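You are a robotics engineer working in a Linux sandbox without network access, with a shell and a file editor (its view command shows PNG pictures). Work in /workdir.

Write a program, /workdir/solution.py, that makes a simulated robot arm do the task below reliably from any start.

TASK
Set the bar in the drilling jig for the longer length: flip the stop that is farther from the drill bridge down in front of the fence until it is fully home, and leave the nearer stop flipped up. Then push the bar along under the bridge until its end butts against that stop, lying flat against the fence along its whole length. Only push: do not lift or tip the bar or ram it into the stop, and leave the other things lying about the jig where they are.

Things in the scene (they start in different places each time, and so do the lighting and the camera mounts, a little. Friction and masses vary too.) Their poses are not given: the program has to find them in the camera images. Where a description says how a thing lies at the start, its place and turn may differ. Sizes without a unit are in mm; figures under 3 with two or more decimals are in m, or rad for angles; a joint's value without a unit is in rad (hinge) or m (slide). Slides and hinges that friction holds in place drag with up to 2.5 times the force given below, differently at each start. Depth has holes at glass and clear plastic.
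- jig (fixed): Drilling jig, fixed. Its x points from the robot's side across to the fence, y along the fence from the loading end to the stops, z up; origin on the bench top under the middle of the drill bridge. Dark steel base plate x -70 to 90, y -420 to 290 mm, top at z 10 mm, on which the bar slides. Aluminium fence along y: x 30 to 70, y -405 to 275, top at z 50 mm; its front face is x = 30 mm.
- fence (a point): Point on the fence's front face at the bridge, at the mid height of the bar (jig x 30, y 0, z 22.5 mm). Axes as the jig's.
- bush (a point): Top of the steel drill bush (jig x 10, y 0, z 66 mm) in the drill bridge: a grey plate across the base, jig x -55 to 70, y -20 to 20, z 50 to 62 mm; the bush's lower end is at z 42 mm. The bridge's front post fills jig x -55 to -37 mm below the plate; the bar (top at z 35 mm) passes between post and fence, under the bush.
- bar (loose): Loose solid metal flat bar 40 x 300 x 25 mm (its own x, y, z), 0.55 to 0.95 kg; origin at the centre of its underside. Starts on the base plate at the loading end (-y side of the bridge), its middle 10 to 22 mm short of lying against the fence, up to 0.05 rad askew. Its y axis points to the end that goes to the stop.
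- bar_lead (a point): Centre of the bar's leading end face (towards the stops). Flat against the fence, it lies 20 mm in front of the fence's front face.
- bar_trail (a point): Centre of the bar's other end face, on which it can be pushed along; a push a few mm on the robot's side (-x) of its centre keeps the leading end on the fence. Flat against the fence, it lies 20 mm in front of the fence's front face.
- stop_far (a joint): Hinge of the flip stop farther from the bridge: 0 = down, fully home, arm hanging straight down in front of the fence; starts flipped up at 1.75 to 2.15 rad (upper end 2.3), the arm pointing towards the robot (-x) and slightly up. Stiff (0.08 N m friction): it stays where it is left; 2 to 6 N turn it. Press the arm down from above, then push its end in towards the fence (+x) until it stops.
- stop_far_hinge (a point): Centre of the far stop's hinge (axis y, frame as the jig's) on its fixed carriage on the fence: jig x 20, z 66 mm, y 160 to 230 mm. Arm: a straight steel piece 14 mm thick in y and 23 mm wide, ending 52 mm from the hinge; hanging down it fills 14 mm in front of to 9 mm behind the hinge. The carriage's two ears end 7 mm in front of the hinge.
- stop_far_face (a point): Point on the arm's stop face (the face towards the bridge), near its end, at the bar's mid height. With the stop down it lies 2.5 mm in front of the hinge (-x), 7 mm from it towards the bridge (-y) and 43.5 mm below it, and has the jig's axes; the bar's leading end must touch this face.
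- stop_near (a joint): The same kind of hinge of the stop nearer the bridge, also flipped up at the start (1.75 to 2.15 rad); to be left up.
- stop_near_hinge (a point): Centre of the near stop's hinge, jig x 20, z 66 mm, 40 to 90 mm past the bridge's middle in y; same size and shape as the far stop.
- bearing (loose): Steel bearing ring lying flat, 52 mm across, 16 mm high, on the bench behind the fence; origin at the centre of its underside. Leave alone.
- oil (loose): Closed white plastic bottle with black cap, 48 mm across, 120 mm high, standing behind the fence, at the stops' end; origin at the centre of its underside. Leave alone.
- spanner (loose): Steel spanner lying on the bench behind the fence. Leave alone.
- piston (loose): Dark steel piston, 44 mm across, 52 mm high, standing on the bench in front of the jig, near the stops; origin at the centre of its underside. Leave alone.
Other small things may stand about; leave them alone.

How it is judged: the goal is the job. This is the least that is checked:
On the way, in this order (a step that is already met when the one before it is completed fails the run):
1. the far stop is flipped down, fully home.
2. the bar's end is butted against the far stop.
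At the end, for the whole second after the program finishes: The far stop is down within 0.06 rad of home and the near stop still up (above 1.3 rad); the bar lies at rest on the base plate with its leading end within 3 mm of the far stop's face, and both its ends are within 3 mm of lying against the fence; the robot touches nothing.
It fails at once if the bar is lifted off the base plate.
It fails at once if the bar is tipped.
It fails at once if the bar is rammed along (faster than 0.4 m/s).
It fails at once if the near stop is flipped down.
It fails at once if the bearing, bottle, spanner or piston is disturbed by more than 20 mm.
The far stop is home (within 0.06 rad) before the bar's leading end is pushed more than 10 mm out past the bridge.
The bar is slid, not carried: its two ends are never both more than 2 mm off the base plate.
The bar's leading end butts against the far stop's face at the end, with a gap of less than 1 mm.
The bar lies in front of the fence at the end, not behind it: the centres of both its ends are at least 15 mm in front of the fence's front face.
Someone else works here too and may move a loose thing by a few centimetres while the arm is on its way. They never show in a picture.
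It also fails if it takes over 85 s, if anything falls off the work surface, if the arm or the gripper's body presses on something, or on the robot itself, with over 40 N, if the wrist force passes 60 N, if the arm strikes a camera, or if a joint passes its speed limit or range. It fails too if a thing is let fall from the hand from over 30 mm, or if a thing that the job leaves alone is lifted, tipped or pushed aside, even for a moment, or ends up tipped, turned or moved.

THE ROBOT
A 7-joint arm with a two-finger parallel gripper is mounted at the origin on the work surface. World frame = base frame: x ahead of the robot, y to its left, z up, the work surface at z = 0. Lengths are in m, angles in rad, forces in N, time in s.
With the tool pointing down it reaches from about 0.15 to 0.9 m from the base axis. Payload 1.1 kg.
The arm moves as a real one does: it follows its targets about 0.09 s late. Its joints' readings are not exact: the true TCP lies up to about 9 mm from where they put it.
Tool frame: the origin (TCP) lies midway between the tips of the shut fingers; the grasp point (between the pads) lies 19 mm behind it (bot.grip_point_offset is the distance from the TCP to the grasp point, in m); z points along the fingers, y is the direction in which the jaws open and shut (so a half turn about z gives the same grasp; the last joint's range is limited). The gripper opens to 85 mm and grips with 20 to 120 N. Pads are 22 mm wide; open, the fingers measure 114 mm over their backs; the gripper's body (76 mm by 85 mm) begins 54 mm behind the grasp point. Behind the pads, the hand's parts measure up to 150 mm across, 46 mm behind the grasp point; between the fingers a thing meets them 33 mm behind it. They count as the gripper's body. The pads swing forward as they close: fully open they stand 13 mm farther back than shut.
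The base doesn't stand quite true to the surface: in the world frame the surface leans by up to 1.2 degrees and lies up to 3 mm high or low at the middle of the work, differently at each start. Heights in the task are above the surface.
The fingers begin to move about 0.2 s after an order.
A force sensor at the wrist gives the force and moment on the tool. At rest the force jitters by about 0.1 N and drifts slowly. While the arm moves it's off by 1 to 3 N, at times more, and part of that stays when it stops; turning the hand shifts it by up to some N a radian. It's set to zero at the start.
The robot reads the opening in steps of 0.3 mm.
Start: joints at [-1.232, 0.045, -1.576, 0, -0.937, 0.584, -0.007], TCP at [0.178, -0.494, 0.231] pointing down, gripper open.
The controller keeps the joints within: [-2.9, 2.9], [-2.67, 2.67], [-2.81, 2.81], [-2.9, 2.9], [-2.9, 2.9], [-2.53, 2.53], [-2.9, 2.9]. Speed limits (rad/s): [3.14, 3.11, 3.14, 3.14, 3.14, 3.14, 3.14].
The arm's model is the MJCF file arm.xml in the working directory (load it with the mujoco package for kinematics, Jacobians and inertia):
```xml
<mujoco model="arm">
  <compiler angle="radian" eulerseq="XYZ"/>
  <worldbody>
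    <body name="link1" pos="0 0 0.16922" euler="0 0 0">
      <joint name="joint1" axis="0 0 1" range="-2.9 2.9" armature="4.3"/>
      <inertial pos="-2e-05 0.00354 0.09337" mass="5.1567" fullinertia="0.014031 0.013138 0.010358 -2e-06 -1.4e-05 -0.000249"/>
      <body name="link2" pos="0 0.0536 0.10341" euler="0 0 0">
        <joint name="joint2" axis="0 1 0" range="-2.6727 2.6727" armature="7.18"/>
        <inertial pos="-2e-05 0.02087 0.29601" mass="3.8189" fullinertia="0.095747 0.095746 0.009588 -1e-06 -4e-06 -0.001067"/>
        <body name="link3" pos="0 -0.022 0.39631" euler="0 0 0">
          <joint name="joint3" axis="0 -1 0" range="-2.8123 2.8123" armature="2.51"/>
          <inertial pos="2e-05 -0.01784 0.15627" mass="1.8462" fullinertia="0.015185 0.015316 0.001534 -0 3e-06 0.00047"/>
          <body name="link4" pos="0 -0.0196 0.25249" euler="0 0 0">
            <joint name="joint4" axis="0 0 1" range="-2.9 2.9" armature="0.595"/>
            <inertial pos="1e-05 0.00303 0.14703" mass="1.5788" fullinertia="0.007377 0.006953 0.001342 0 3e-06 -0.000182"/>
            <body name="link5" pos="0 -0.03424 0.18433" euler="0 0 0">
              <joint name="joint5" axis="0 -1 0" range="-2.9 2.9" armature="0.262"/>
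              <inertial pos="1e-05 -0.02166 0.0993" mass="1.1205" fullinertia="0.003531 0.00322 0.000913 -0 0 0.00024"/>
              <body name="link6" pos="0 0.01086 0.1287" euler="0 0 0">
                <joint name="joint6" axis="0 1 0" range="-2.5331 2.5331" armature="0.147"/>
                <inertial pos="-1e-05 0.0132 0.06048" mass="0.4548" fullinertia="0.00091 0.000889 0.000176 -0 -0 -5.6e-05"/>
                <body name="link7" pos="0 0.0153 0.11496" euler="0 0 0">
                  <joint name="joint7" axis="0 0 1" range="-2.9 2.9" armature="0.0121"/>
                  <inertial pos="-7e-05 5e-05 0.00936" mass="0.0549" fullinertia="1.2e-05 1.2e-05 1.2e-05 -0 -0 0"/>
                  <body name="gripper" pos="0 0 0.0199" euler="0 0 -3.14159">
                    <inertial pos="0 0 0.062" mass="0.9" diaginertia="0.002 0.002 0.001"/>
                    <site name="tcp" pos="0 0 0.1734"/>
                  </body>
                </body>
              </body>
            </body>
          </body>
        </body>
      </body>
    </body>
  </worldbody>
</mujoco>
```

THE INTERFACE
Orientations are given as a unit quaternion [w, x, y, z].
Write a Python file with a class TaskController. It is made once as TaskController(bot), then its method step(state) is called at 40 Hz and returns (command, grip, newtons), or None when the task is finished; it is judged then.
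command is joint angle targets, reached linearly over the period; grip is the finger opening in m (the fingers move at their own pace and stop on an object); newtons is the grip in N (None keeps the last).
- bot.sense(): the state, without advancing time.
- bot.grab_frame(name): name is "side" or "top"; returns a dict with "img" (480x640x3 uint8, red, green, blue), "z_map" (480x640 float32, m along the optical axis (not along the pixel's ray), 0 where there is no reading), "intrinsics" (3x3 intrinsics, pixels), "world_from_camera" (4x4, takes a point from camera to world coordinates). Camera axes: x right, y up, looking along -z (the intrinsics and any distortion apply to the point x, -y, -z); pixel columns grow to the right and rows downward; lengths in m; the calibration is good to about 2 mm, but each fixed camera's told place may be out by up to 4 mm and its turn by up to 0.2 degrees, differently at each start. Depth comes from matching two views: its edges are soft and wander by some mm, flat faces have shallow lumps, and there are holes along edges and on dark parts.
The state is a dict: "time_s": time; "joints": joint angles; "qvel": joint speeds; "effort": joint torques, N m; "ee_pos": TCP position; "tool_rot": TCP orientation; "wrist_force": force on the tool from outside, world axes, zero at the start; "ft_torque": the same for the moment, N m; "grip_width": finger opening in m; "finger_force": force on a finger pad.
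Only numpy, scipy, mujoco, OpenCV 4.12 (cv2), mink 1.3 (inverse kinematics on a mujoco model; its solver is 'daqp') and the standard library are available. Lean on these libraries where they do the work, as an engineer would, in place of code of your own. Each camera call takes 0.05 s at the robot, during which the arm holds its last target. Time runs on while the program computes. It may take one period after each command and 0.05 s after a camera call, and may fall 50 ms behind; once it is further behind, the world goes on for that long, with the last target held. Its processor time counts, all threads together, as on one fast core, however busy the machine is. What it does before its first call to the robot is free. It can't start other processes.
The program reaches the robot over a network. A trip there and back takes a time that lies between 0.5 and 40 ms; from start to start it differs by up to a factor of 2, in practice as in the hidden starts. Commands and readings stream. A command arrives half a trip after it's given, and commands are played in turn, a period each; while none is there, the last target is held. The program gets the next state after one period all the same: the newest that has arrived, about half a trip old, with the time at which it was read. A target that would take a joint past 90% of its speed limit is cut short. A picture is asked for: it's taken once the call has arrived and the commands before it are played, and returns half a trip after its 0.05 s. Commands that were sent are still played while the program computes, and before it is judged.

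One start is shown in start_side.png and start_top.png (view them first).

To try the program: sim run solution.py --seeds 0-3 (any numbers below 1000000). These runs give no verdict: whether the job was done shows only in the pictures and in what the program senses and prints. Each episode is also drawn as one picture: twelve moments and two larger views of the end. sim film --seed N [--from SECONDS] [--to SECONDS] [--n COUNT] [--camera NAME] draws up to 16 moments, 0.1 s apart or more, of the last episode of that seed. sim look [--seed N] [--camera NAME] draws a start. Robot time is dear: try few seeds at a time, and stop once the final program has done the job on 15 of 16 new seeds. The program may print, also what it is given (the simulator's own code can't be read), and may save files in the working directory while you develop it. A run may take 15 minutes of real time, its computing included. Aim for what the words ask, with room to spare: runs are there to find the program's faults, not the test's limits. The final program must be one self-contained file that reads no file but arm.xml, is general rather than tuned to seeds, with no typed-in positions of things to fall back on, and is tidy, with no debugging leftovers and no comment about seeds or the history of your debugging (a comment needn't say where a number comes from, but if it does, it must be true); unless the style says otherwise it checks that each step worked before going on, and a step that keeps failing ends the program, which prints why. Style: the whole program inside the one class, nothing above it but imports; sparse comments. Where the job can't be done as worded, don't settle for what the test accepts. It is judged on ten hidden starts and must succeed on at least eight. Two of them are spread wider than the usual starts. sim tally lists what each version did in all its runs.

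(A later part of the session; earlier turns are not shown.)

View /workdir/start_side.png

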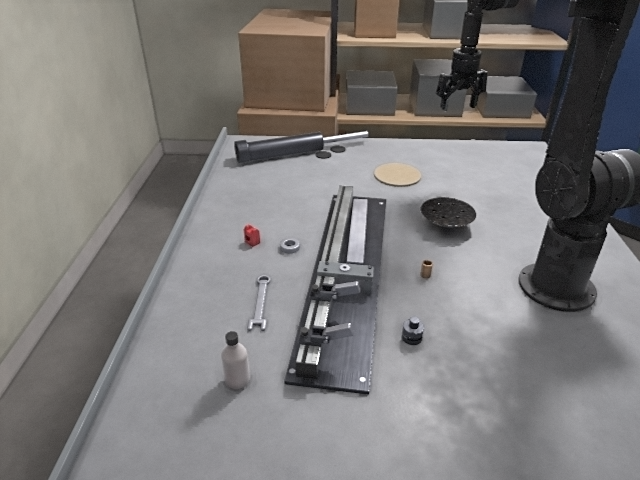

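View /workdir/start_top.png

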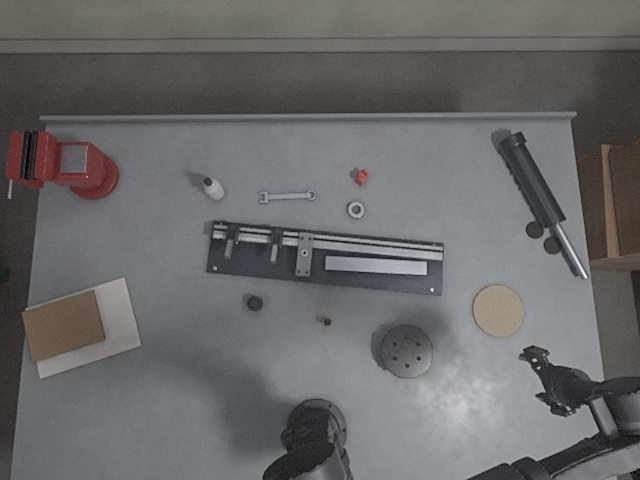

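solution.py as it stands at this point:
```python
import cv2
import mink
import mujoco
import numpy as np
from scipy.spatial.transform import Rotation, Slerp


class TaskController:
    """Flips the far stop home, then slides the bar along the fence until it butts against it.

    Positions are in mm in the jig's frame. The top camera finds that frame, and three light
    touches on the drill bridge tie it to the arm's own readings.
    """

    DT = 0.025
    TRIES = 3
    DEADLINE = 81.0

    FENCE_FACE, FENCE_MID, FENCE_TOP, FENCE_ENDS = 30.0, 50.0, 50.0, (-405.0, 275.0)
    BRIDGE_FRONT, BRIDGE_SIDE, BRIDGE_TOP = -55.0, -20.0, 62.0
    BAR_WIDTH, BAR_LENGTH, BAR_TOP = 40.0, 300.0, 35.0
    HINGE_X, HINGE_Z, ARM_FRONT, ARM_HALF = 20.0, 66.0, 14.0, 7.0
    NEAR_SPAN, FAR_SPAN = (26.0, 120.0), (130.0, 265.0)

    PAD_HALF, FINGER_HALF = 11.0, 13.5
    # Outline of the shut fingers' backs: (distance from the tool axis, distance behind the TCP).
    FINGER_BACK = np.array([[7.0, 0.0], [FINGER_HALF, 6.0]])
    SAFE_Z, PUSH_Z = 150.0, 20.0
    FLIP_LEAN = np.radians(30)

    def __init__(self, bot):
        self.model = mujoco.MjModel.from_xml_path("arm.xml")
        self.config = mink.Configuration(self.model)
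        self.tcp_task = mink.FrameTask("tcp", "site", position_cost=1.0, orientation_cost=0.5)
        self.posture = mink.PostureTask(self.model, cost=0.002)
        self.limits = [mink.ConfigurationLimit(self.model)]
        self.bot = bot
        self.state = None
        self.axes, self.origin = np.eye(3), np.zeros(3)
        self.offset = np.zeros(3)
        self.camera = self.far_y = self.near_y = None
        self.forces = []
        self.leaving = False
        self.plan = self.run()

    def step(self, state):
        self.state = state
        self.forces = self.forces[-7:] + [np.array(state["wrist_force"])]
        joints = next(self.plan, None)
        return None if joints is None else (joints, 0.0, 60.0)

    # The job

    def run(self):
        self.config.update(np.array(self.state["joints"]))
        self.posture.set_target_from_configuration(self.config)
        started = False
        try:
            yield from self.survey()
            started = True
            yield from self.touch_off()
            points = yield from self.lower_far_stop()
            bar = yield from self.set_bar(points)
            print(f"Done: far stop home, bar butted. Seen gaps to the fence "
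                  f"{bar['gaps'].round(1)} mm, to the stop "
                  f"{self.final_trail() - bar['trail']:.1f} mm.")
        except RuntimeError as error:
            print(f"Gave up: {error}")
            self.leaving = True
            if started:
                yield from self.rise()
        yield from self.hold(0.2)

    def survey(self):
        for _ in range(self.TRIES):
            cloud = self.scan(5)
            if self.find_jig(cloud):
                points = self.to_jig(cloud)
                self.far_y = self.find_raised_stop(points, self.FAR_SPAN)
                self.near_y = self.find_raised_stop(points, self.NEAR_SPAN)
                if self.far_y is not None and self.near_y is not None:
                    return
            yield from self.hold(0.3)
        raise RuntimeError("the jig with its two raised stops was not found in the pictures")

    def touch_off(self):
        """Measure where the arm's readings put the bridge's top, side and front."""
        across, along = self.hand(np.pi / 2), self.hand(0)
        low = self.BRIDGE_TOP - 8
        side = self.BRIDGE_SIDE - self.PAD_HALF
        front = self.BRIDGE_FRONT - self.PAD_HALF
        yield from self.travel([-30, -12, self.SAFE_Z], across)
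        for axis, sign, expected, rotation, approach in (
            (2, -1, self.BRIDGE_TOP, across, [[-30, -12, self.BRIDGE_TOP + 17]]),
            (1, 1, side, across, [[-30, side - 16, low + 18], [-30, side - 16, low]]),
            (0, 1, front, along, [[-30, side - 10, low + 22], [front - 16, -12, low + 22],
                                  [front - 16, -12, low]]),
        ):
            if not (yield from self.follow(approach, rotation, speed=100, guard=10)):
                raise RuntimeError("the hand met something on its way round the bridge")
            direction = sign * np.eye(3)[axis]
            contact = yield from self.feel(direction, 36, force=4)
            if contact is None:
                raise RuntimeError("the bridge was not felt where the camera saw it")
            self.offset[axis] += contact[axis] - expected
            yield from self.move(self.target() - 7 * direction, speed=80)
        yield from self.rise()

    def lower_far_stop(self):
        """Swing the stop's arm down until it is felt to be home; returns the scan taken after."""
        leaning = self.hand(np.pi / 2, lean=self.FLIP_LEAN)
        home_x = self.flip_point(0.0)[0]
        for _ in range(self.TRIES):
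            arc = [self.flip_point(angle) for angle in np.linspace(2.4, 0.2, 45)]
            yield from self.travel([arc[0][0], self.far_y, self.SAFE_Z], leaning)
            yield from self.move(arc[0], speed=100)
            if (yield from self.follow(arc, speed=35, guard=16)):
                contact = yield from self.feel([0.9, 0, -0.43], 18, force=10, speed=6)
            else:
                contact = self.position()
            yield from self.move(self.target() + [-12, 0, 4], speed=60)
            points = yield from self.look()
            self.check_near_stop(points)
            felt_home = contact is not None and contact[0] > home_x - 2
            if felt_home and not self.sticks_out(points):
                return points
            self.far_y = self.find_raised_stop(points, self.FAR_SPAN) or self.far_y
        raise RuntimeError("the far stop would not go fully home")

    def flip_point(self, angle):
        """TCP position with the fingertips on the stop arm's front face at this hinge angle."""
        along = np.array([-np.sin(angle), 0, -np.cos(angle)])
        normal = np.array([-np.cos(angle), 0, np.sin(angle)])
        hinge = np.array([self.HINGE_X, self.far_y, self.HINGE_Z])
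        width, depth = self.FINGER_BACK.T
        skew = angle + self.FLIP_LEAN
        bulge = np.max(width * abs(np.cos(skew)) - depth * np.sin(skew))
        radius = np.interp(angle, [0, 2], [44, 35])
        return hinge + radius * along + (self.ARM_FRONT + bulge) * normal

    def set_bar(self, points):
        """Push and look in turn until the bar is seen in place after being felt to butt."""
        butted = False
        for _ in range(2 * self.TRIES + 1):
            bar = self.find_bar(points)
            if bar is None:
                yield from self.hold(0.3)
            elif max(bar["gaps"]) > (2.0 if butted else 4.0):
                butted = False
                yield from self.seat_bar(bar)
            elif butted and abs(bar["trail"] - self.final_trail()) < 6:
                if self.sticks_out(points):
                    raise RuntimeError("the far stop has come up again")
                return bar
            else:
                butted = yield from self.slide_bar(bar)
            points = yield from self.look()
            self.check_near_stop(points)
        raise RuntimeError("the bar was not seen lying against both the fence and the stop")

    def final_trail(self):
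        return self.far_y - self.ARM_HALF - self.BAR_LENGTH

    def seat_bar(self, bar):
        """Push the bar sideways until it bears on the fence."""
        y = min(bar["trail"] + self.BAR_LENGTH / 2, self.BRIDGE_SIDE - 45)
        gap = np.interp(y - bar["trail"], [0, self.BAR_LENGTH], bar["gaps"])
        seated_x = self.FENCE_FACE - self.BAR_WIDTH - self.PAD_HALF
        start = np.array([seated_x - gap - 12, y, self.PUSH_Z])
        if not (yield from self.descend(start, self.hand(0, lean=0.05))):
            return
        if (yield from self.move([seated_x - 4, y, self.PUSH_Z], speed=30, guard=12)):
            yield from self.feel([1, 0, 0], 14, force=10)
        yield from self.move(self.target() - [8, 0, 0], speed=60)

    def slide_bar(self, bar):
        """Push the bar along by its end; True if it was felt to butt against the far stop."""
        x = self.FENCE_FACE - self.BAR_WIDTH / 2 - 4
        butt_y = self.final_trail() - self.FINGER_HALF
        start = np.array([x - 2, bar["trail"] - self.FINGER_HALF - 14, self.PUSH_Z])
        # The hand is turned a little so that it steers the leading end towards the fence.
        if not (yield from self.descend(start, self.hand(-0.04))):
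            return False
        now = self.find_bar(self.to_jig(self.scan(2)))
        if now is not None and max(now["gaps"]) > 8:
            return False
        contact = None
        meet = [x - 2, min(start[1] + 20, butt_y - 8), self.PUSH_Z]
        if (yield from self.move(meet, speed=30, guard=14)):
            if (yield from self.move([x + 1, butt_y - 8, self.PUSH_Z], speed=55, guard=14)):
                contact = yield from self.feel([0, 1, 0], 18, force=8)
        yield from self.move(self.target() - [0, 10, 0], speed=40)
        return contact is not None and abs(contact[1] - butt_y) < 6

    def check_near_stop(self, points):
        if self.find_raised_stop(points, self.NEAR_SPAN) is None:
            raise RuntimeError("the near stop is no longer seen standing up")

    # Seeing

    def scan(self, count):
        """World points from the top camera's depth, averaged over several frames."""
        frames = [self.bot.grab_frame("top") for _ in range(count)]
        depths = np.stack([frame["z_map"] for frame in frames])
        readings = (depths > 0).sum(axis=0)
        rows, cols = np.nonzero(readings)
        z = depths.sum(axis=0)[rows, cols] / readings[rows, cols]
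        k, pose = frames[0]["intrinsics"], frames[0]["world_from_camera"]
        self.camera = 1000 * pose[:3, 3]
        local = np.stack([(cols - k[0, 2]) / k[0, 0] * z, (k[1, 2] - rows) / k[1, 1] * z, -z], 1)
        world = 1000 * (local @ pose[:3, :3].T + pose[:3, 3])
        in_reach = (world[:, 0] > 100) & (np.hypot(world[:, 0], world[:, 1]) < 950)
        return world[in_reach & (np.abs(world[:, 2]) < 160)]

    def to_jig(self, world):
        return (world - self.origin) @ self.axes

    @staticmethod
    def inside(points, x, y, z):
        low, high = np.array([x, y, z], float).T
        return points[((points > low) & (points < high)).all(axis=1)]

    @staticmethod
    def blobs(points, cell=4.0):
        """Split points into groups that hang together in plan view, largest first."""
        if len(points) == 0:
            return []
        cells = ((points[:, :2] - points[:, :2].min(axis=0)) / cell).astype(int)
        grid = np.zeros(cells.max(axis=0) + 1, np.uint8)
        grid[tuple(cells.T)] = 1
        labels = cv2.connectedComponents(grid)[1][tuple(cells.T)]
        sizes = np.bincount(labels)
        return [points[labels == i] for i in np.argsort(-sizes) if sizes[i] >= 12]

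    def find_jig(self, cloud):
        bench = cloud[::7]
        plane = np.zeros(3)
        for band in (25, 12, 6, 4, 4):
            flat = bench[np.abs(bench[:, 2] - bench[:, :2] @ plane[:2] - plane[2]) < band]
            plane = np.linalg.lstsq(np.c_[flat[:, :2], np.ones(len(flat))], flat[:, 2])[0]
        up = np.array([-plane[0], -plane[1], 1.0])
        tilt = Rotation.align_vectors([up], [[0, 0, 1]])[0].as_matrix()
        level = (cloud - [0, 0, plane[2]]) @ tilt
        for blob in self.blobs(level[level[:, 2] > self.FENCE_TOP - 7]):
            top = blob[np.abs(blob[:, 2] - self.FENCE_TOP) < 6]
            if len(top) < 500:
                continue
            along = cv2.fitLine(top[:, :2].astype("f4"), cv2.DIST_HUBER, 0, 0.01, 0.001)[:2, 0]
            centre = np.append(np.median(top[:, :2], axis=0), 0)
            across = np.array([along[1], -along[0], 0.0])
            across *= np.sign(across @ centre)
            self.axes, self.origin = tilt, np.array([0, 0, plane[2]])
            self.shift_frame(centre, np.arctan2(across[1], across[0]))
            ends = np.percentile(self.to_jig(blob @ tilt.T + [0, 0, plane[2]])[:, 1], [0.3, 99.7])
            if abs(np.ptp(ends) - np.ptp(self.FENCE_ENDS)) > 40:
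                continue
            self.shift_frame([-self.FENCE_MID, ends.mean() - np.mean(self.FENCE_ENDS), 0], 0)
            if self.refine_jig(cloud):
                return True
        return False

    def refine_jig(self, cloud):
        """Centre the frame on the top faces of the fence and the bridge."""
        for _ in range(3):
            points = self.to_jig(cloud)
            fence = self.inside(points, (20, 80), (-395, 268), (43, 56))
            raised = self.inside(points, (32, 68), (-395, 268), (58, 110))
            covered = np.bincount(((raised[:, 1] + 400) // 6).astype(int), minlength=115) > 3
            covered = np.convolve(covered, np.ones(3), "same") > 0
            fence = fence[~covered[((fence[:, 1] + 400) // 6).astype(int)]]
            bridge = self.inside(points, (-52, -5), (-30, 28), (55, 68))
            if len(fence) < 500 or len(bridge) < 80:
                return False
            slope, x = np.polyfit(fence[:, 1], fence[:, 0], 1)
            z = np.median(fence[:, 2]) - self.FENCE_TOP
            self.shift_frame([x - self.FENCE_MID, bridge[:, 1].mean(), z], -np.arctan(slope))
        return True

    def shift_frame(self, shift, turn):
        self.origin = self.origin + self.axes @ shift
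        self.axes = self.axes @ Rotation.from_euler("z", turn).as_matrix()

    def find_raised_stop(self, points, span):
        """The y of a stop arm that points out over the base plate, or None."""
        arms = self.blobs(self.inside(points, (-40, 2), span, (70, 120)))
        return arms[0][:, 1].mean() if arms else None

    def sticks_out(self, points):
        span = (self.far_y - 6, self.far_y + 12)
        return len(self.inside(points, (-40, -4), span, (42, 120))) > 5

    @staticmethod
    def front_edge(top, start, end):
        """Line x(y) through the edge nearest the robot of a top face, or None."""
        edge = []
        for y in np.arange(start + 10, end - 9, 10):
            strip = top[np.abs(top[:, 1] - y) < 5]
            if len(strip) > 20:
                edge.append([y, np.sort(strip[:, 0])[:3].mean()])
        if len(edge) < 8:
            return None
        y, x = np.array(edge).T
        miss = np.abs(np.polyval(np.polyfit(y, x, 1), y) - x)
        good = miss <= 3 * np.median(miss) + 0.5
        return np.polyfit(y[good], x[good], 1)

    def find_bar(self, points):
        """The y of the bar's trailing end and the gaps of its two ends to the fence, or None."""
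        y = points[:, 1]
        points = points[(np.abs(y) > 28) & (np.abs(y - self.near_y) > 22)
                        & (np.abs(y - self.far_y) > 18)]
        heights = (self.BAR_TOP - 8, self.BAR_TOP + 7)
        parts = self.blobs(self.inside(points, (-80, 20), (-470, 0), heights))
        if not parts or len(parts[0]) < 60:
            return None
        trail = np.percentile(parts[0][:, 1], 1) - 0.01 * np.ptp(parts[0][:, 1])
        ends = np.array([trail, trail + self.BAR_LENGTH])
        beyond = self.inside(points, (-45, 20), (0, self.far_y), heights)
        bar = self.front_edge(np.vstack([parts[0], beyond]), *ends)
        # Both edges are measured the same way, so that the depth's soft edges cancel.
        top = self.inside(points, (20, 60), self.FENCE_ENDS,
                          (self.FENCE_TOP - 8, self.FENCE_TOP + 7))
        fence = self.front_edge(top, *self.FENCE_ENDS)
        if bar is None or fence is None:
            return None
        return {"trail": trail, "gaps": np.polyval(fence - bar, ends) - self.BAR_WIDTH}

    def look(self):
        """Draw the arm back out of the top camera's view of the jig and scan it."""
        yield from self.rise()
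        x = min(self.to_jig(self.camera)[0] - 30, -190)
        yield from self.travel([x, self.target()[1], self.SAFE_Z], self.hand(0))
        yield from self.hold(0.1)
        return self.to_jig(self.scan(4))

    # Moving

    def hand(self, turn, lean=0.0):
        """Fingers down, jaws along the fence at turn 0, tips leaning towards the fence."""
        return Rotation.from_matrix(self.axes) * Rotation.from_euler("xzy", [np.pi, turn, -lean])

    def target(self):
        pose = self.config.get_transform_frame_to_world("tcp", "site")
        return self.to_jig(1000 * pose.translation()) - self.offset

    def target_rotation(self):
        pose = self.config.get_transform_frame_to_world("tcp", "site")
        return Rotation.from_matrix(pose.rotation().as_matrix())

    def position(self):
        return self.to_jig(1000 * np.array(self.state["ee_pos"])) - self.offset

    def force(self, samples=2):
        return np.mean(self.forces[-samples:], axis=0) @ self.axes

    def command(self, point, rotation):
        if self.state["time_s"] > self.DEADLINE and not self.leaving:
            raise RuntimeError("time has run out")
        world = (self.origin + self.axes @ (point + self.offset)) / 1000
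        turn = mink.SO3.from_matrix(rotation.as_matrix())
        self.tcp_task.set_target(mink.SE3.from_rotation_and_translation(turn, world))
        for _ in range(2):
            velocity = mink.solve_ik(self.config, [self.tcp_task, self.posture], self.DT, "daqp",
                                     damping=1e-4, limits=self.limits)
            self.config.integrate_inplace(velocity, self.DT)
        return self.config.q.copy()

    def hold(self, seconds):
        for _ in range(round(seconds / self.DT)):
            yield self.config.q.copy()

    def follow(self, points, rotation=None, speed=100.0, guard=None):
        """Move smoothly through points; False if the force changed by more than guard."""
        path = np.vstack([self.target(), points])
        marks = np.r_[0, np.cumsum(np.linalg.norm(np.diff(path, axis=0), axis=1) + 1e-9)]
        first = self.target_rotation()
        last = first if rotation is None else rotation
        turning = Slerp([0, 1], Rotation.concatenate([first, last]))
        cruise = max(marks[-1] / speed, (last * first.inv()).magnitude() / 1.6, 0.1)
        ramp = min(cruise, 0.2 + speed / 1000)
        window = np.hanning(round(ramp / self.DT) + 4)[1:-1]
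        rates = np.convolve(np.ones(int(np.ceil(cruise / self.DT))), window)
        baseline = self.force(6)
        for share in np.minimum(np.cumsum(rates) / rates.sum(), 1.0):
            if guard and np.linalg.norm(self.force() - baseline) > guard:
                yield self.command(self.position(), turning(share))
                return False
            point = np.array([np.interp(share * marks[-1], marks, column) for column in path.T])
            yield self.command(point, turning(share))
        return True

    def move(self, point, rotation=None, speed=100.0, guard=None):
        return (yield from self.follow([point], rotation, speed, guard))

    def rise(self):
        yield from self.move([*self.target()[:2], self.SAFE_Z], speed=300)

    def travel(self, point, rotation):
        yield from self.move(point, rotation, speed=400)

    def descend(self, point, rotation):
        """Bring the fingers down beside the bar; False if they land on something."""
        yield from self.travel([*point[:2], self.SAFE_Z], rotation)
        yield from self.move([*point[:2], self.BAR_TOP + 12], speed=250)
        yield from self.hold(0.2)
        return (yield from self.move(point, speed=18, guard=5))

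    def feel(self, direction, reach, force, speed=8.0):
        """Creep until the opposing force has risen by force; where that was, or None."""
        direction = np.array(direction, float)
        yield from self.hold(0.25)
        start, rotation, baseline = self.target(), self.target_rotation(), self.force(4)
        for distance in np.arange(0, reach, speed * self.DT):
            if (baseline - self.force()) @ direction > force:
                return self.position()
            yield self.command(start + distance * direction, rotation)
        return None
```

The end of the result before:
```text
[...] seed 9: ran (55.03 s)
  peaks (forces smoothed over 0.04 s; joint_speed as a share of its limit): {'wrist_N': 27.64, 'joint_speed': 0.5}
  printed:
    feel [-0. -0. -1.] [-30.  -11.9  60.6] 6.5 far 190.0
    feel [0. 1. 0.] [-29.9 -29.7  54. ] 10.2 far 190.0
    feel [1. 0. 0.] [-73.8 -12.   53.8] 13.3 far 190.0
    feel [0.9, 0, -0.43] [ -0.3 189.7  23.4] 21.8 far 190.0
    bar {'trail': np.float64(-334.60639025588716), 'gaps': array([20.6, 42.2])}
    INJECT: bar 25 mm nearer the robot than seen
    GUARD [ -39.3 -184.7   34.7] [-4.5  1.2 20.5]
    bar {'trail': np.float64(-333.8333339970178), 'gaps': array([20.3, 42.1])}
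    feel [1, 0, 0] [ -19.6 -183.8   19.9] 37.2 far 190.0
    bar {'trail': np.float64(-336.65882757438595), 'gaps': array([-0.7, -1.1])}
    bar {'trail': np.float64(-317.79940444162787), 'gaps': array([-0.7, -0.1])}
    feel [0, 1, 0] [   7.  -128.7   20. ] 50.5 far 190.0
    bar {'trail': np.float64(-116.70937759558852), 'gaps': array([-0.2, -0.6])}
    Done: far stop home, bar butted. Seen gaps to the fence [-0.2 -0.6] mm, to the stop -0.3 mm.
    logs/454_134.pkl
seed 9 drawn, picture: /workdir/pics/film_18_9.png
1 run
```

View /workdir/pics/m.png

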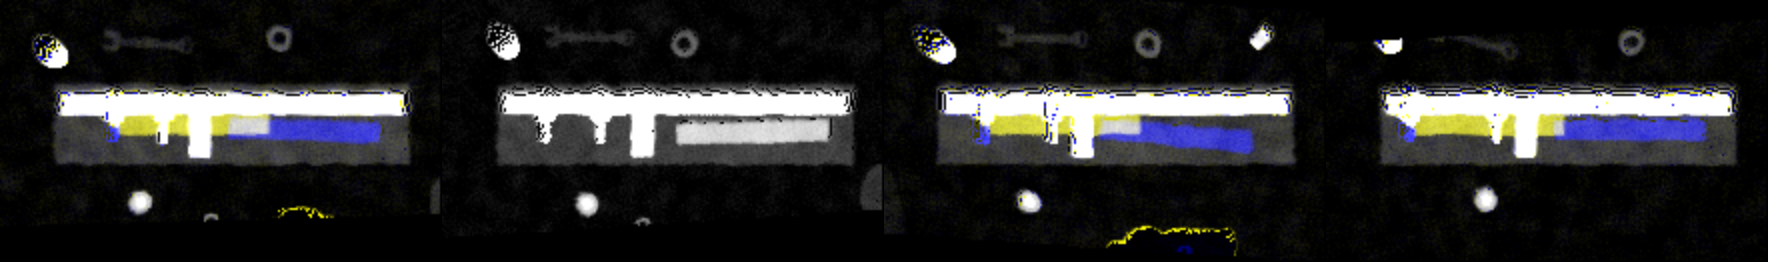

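```bash
cd /workdir; python - <<'E'
s=open('solution.py').read()
def rep(a,b):
    global s
    assert s.count(a)==1,a
    s=s.replace(a,b)
rep('''- 7 * direction, speed=80)
''','''- 7 * direction, speed=80)
            # The arm lags: let the contact force go before the next move takes its baseline.
            yield from self.hold(0.35)
''')
rep('abs(bar["trail"] - self.final_trail()) < 6','-9 < self.final_trail() - bar["trail"] < 5')
open('solution.py','w').write(s)
E
sed -n 1,190p solution.py; sim run solution.py --seeds 7;  sim run solution.py --seeds 100-107
```

```text
import cv2
import mink
import mujoco
import numpy as np
from scipy.spatial.transform import Rotation, Slerp


class TaskController:
    """Flips the far stop home, then slides the bar along the fence until it butts against it.

    Positions are in mm in the jig's frame. The top camera finds that frame, and three light
    touches on the drill bridge tie it to the arm's own readings.
    """

    DT = 0.025
    TRIES = 3
    DEADLINE = 81.0

    FENCE_FACE, FENCE_MID, FENCE_TOP, FENCE_ENDS = 30.0, 50.0, 50.0, (-405.0, 275.0)
    BRIDGE_FRONT, BRIDGE_SIDE, BRIDGE_TOP = -55.0, -20.0, 62.0
    BAR_WIDTH, BAR_LENGTH, BAR_TOP = 40.0, 300.0, 35.0
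    HINGE_X, HINGE_Z, ARM_FRONT, ARM_HALF = 20.0, 66.0, 14.0, 7.0
    NEAR_SPAN, FAR_SPAN = (26.0, 120.0), (130.0, 265.0)

    PAD_HALF, FINGER_HALF = 11.0, 13.5
    # Outline of the shut fingers' backs: (distance from the tool axis, distance behind the TCP).
    FINGER_BACK = np.array([[7.0, 0.0], [FINGER_HALF, 6.0]])
    SAFE_Z, PUSH_Z = 150.0, 20.0
    FLIP_LEAN = np.radians(30)

    def __init__(self, bot):
        self.model = mujoco.MjModel.from_xml_path("arm.xml")
        self.config = mink.Configuration(self.model)
        self.tcp_task = mink.FrameTask("tcp", "site", position_cost=1.0, orientation_cost=0.5)
        self.posture = mink.PostureTask(self.model, cost=0.002)
        self.limits = [mink.ConfigurationLimit(self.model)]
        self.bot = bot
        self.state = None
        self.axes, self.origin = np.eye(3), np.zeros(3)
        self.offset = np.zeros(3)
        self.camera = self.far_y = self.near_y = None
        self.forces = []
        self.leaving = False
        self.plan = self.run()

    def step(self, state):
        self.state = state
        self.forces = self.forces[-7:] + [np.array(state["wrist_force"])]
        joints = next(self.plan, None)
        return None if joints is None else (joints, 0.0, 60.0)

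    # The job

    def run(self):
        self.config.update(np.array(self.state["joints"]))
        self.posture.set_target_from_configuration(self.config)
        started = False
        try:
            yield from self.survey()
            started = True
            yield from self.touch_off()
            points = yield from self.lower_far_stop()
            bar = yield from self.set_bar(points)
            print(f"Done: far stop home, bar butted. Seen gaps to the fence "
                  f"{bar['gaps'].round(1)} mm, to the stop "
                  f"{self.final_trail() - bar['trail']:.1f} mm.")
        except RuntimeError as error:
            print(f"Gave up: {error}")
            self.leaving = True
            if started:
                yield from self.rise()
        yield from self.hold(0.2)

    def survey(self):
        for _ in range(self.TRIES):
            cloud = self.scan(5)
            if self.find_jig(cloud):
                points = self.to_jig(cloud)
                self.far_y = self.find_raised_stop(points, self.FAR_SPAN)
                self.near_y = self.find_raised_stop(points, self.NEAR_SPAN)
                if self.far_y is not None and self.near_y is not None:
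                    return
            yield from self.hold(0.3)
        raise RuntimeError("the jig with its two raised stops was not found in the pictures")

    def touch_off(self):
        """Measure where the arm's readings put the bridge's top, side and front."""
        across, along = self.hand(np.pi / 2), self.hand(0)
        low = self.BRIDGE_TOP - 8
        side = self.BRIDGE_SIDE - self.PAD_HALF
        front = self.BRIDGE_FRONT - self.PAD_HALF
        yield from self.travel([-30, -12, self.SAFE_Z], across)
        for axis, sign, expected, rotation, approach in (
            (2, -1, self.BRIDGE_TOP, across, [[-30, -12, self.BRIDGE_TOP + 17]]),
            (1, 1, side, across, [[-30, side - 16, low + 18], [-30, side - 16, low]]),
            (0, 1, front, along, [[-30, side - 10, low + 22], [front - 16, -12, low + 22],
                                  [front - 16, -12, low]]),
        ):
            if not (yield from self.follow(approach, rotation, speed=100, guard=10)):
                raise RuntimeError("the hand met something on its way round the bridge")
            direction = sign * np.eye(3)[axis]
            contact = yield from self.feel(direction, 36, force=4)
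            if contact is None:
                raise RuntimeError("the bridge was not felt where the camera saw it")
            self.offset[axis] += contact[axis] - expected
            yield from self.move(self.target() - 7 * direction, speed=80)
            # The arm lags: let the contact force go before the next move takes its baseline.
            yield from self.hold(0.35)
        yield from self.rise()

    def lower_far_stop(self):
        """Swing the stop's arm down until it is felt to be home; returns the scan taken after."""
        leaning = self.hand(np.pi / 2, lean=self.FLIP_LEAN)
        home_x = self.flip_point(0.0)[0]
        for _ in range(self.TRIES):
            arc = [self.flip_point(angle) for angle in np.linspace(2.4, 0.2, 45)]
            yield from self.travel([arc[0][0], self.far_y, self.SAFE_Z], leaning)
            yield from self.move(arc[0], speed=100)
            if (yield from self.follow(arc, speed=35, guard=16)):
                contact = yield from self.feel([0.9, 0, -0.43], 18, force=10, speed=6)
            else:
                contact = self.position()
            yield from self.move(self.target() + [-12, 0, 4], speed=60)
            points = yield from self.look()
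            self.check_near_stop(points)
            felt_home = contact is not None and contact[0] > home_x - 2
            if felt_home and not self.sticks_out(points):
                return points
            self.far_y = self.find_raised_stop(points, self.FAR_SPAN) or self.far_y
        raise RuntimeError("the far stop would not go fully home")

    def flip_point(self, angle):
        """TCP position with the fingertips on the stop arm's front face at this hinge angle."""
        along = np.array([-np.sin(angle), 0, -np.cos(angle)])
        normal = np.array([-np.cos(angle), 0, np.sin(angle)])
        hinge = np.array([self.HINGE_X, self.far_y, self.HINGE_Z])
        width, depth = self.FINGER_BACK.T
        skew = angle + self.FLIP_LEAN
        bulge = np.max(width * abs(np.cos(skew)) - depth * np.sin(skew))
        radius = np.interp(angle, [0, 2], [44, 35])
        return hinge + radius * along + (self.ARM_FRONT + bulge) * normal

    def set_bar(self, points):
        """Push and look in turn until the bar is seen in place after being felt to butt."""
        butted = False
        for _ in range(2 * self.TRIES + 1):
            bar = self.find_bar(points)
            if bar is None:
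                yield from self.hold(0.3)
            elif max(bar["gaps"]) > (2.0 if butted else 4.0):
                butted = False
                yield from self.seat_bar(bar)
            elif butted and -9 < self.final_trail() - bar["trail"] < 5:
                if self.sticks_out(points):
                    raise RuntimeError("the far stop has come up again")
                return bar
            else:
                butted = yield from self.slide_bar(bar)
            points = yield from self.look()
            self.check_near_stop(points)
        raise RuntimeError("the bar was not seen lying against both the fence and the stop")

    def final_trail(self):
        return self.far_y - self.ARM_HALF - self.BAR_LENGTH

    def seat_bar(self, bar):
        """Push the bar sideways until it bears on the fence."""
        y = min(bar["trail"] + self.BAR_LENGTH / 2, self.BRIDGE_SIDE - 45)
        gap = np.interp(y - bar["trail"], [0, self.BAR_LENGTH], bar["gaps"])
        seated_x = self.FENCE_FACE - self.BAR_WIDTH - self.PAD_HALF
        start = np.array([seated_x - gap - 12, y, self.PUSH_Z])
        if not (yield from self.descend(start, self.hand(0, lean=0.05))):
            return
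        if (yield from self.move([seated_x - 4, y, self.PUSH_Z], speed=30, guard=12)):
            yield from self.feel([1, 0, 0], 14, force=10)
        yield from self.move(self.target() - [8, 0, 0], speed=60)

    def slide_bar(self, bar):
        """Push the bar along by its end; True if it was felt to butt against the far stop."""
        x = self.FENCE_FACE - self.BAR_WIDTH / 2 - 4
        butt_y = self.final_trail() - self.FINGER_HALF
        start = np.array([x - 2, bar["trail"] - self.FINGER_HALF - 14, self.PUSH_Z])
        # The hand is turned a little so that it steers the leading end towards the fence.
        if not (yield from self.descend(start, self.hand(-0.04))):
            return False
        now = self.find_bar(self.to_jig(self.scan(2)))
        if now is not None and max(now["gaps"]) > 8:
            return False
        contact = None
        meet = [x - 2, min(start[1] + 20, butt_y - 8), self.PUSH_Z]
seed 7: ran (54.25 s)
  peaks (forces smoothed over 0.04 s; joint_speed as a share of its limit): {'wrist_N': 25.1, 'joint_speed': 0.48}
  printed:
    Done: far stop home, bar butted. Seen gaps to the fence [-0.9  0.1] mm, to the stop -1.2 mm.
seed 7 drawn, picture: /workdir/pics/film_19_7.png
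1 run
seed 100: ran (52.95 s, 0.05 s of it while the program computed)
  peaks (forces smoothed over 0.04 s; joint_speed as a share of its limit): {'wrist_N': 22.75, 'joint_speed': 0.51}
  printed:
    Done: far stop home, bar butted. Seen gaps to the fence [-0. -1.] mm, to the stop -3.4 mm.
seed 101: ran (53.16 s)
  peaks (forces smoothed over 0.04 s; joint_speed as a share of its limit): {'wrist_N': 23.24, 'joint_speed': 0.49}
  printed:
    Done: far stop home, bar butted. Seen gaps to the fence [-1.8 -0.9] mm, to the stop -2.0 mm.
seed 102: ran (52.92 s)
  peaks (forces smoothed over 0.04 s; joint_speed as a share of its limit): {'wrist_N': 22.76, 'joint_speed': 0.48}
  printed:
    Done: far stop home, bar butted. Seen gaps to the fence [-1.4 -1.1] mm, to the stop -5.1 mm.
seed 103: ran (54.33 s, 0.07 s of it while the program computed)
  peaks (forces smoothed over 0.04 s; joint_speed as a share of its limit): {'wrist_N': 24.31, 'joint_speed': 0.48}
  printed:
    Done: far stop home, bar butted. Seen gaps to the fence [ 0.8 -0.5] mm, to the stop -3.8 mm.
seed 104: ran (54.65 s)
  peaks (forces smoothed over 0.04 s; joint_speed as a share of its limit): {'wrist_N': 21.12, 'joint_speed': 0.5}
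  printed:
    Done: far stop home, bar butted. Seen gaps to the fence [-0.1 -0.7] mm, to the stop -1.4 mm.
seed 105: ran (51.48 s)
  peaks (forces smoothed over 0.04 s; joint_speed as a share of its limit): {'wrist_N': 21.01, 'joint_speed': 0.5}
  printed:
    Done: far stop home, bar butted. Seen gaps to the fence [-0.3 -2.1] mm, to the stop -3.4 mm.
seed 106: ran (52.27 s, 0.05 s of it while the program computed)
  peaks (forces smoothed over 0.04 s; joint_speed as a share of its limit): {'wrist_N': 23.18, 'joint_speed': 0.49}
  printed:
    Done: far stop home, bar butted. Seen gaps to the fence [-0.5  0.1] mm, to the stop -0.2 mm.
seed 107: ran (53.69 s)
  peaks (forces smoothed over 0.04 s; joint_speed as a share of its limit): {'wrist_N': 22.61, 'joint_speed': 0.5}
  printed:
    Done: far stop home, bar butted. Seen gaps to the fence [ 0.4 -1.7] mm, to the stop -5.2 mm.
seed 100 drawn, picture: /workdir/pics/film_27_100.png
seed 101 drawn, picture: /workdir/pics/film_27_101.png
seed 102 drawn, picture: /workdir/pics/film_27_102.png
seed 103 drawn, picture: /workdir/pics/film_27_103.png
seed 104 drawn, picture: /workdir/pics/film_27_104.png
seed 105 drawn, picture: /workdir/pics/film_27_105.png
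seed 106 drawn, picture: /workdir/pics/film_27_106.png
seed 107 drawn, picture: /workdir/pics/film_27_107.png
8 run
```

```bash
cd /workdir; sim run solution.py --seeds 108-115 | grep -v drawn; python - <<'E'
import cv2,glob,numpy as np
o=[]
for s in range(100,116):
    im=cv2.imread(glob.glob(f'pics/film_*_{s}.png')[0]);a=im[675:,600:][120:430,130:430]
    a=cv2.resize(a,None,fx=1.5,fy=1.5,interpolation=cv2.INTER_CUBIC);cv2.putText(a,str(s),(5,25),0,.8,(0,255,255),2);o.append(a)
cv2.imwrite('pics/all.png',np.vstack([np.hstack(o[i:i+4]) for i in range(0,16,4)]))
E
sim tally
```

View /workdir/pics/all.png

View /workdir/pics/film_27_107.png

```text
seed 108: ran (55.16 s, 0.12 s of it while the program computed)
  peaks (forces smoothed over 0.04 s; joint_speed as a share of its limit): {'wrist_N': 23.68, 'joint_speed': 0.49}
  printed:
    Done: far stop home, bar butted. Seen gaps to the fence [-0.8 -1.9] mm, to the stop -0.9 mm.
seed 109: ran (55.03 s)
  peaks (forces smoothed over 0.04 s; joint_speed as a share of its limit): {'wrist_N': 20.54, 'joint_speed': 0.51}
  printed:
    Done: far stop home, bar butted. Seen gaps to the fence [ 1.2 -1.2] mm, to the stop -1.7 mm.
seed 110: ran (54.18 s)
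  peaks (forces smoothed over 0.04 s; joint_speed as a share of its limit): {'wrist_N': 23.05, 'joint_speed': 0.5}
  printed:
    Done: far stop home, bar butted. Seen gaps to the fence [0.1 0.5] mm, to the stop 2.1 mm.
seed 111: ran (54.98 s, 0.05 s of it while the program computed)
  peaks (forces smoothed over 0.04 s; joint_speed as a share of its limit): {'wrist_N': 23.68, 'joint_speed': 0.5}
  printed:
    Done: far stop home, bar butted. Seen gaps to the fence [-0.3 -1.7] mm, to the stop -1.4 mm.
seed 112: ran (54.68 s, 0.11 s of it while the program computed)
  peaks (forces smoothed over 0.04 s; joint_speed as a share of its limit): {'wrist_N': 20.95, 'joint_speed': 0.49}
  printed:
    Done: far stop home, bar butted. Seen gaps to the fence [ 0.7 -0.5] mm, to the stop -0.5 mm.
seed 113: ran (55.09 s, 0.07 s of it while the program computed)
  peaks (forces smoothed over 0.04 s; joint_speed as a share of its limit): {'wrist_N': 20.26, 'joint_speed': 0.49}
  printed:
    Done: far stop home, bar butted. Seen gaps to the fence [-0.8 -2.6] mm, to the stop -1.2 mm.
seed 114: ran (53.42 s, 0.08 s of it while the program computed)
  peaks (forces smoothed over 0.04 s; joint_speed as a share of its limit): {'wrist_N': 21.58, 'joint_speed': 0.49}
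  printed:
    Done: far stop home, bar butted. Seen gaps to the fence [ 1.2 -3.5] mm, to the stop 2.0 mm.
seed 115: ran (54.62 s)
  peaks (forces smoothed over 0.04 s; joint_speed as a share of its limit): {'wrist_N': 25.68, 'joint_speed': 0.49}
  printed:
    Done: far stop home, bar butted. Seen gaps to the fence [-0.2 -1.1] mm, to the stop -4.6 mm.
8 run
version 1, cap.py: 6 runs, on seeds 0-5; peak wrist force 0 N, highest fall 0 mm, largest shift of a thing to be left alone 0 mm
version 2, dev.py: 1 runs, on seeds 0; peak wrist force 25 N, highest fall 0 mm, largest shift of a thing to be left alone 0 mm
version 3, dev2.py: 1 runs, on seeds 0; peak wrist force 1 N, highest fall 0 mm, largest shift of a thing to be left alone 0 mm
version 4, dev.py: 1 runs, on seeds 0; peak wrist force 24 N, highest fall 0 mm, largest shift of a thing to be left alone 0 mm
version 5, dev.py: 4 runs, on seeds 1-4; peak wrist force 32 N, highest fall 0 mm, largest shift of a thing to be left alone 0 mm
version 6, dev.py: 4 runs, on seeds 5-8; peak wrist force 26 N, highest fall 0 mm, largest shift of a thing to be left alone 0 mm
version 7, dev2.py: 1 runs, on seeds 9; peak wrist force 28 N, highest fall 0 mm, largest shift of a thing to be left alone 0 mm
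version 8, solution.py as it stands: 17 runs, on seeds 7,100-115; peak wrist force 26 N, highest fall 0 mm, largest shift of a thing to be left alone 0 mm
```

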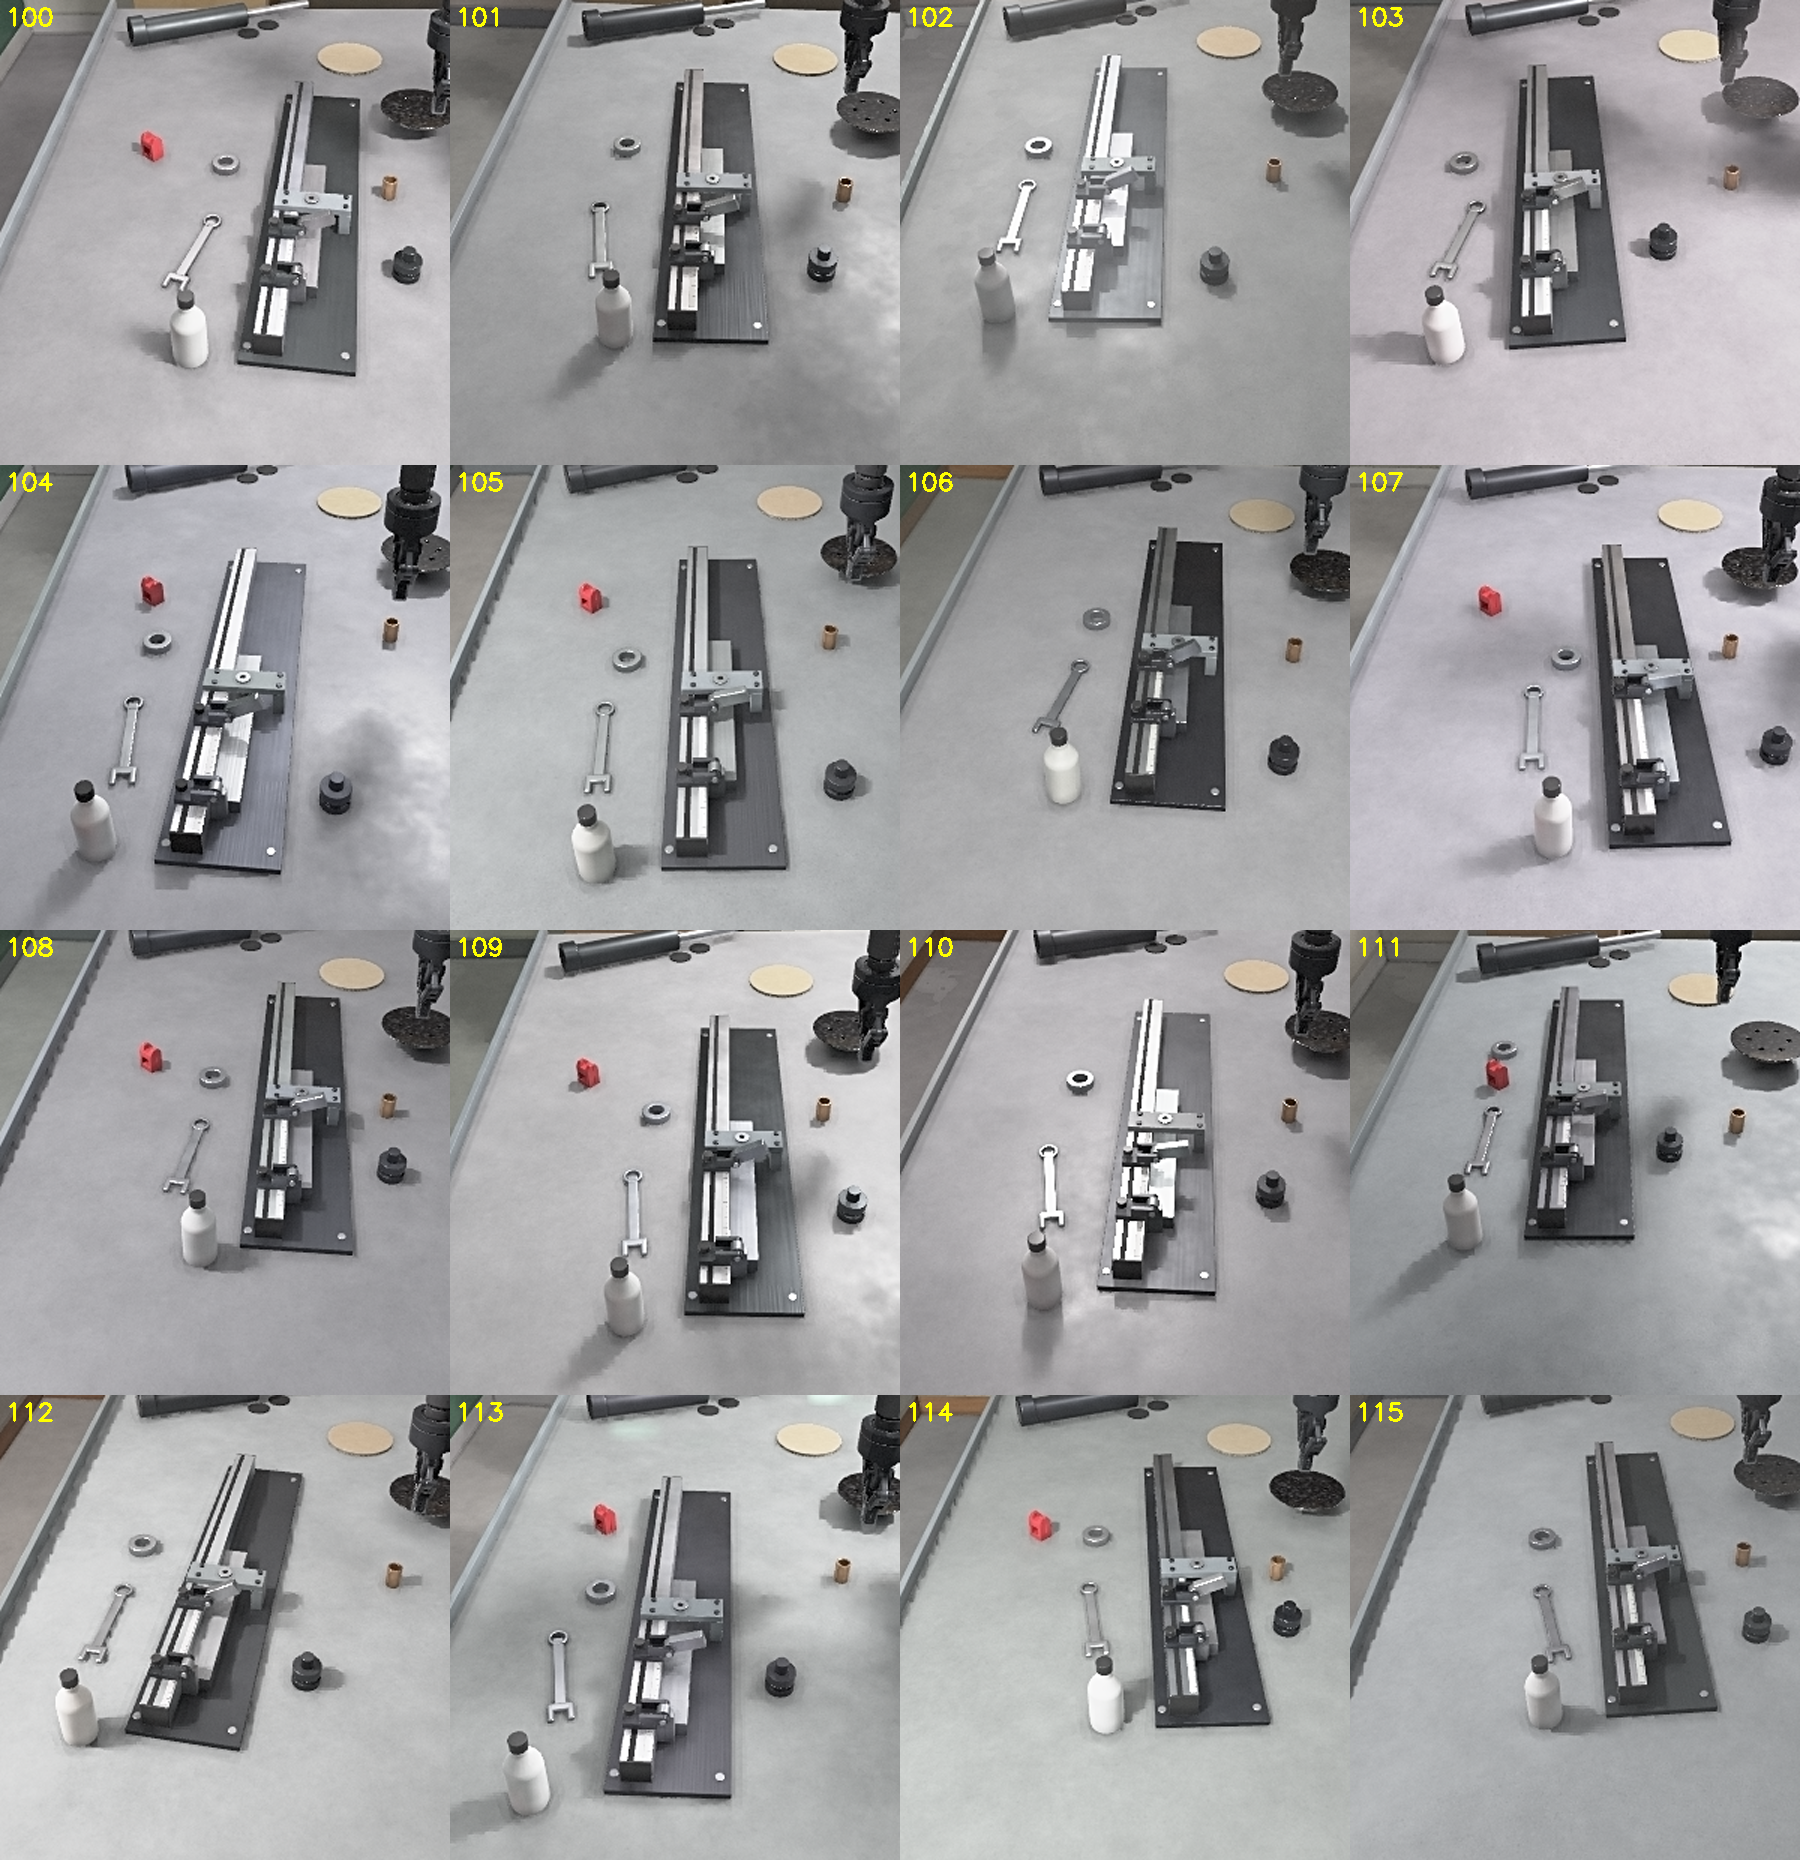

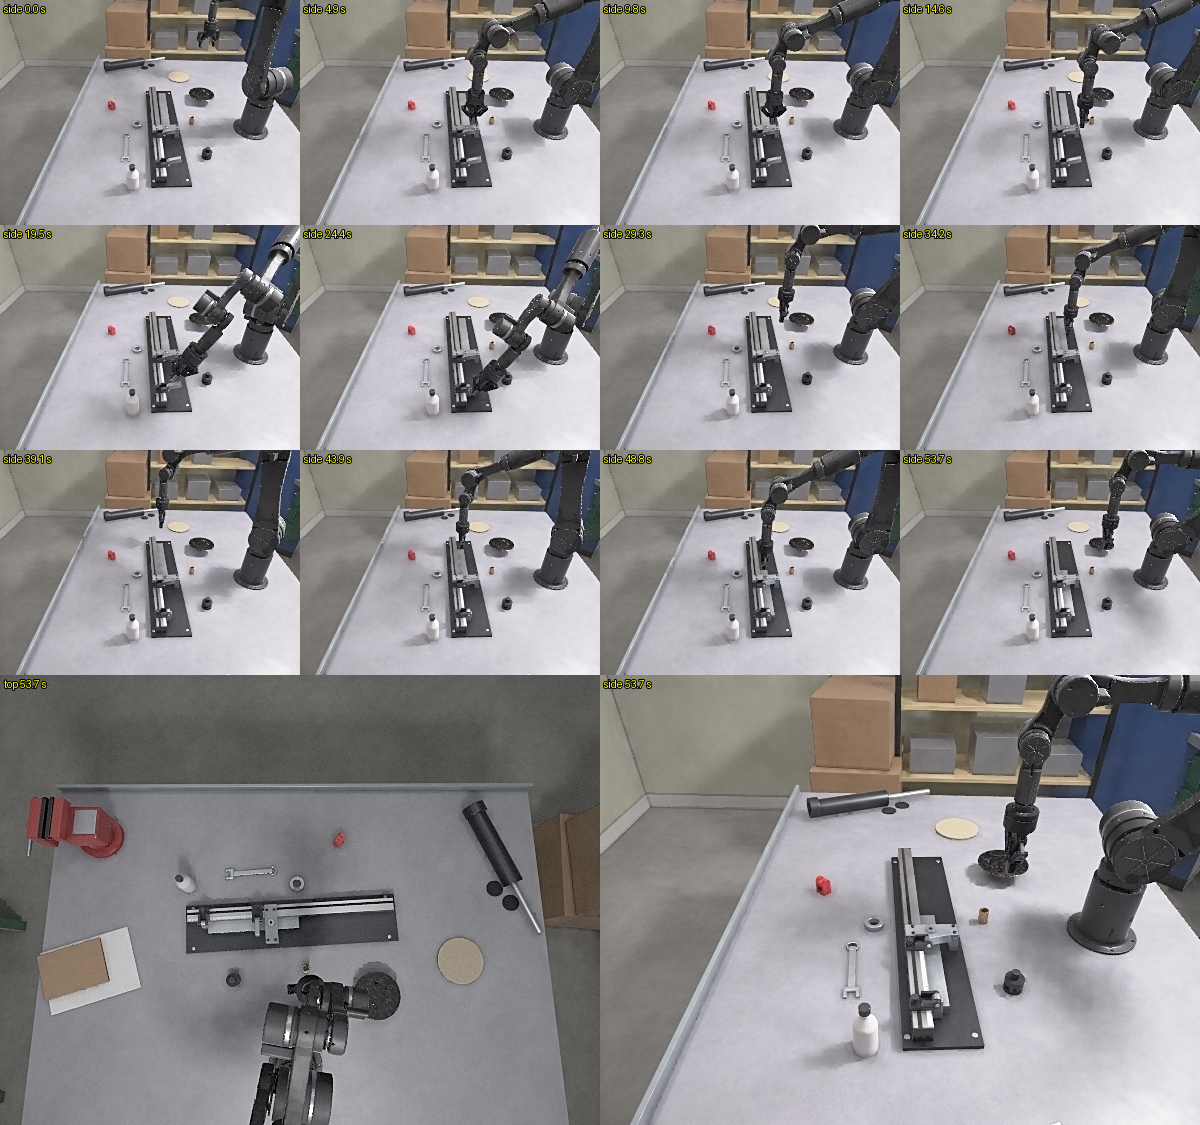

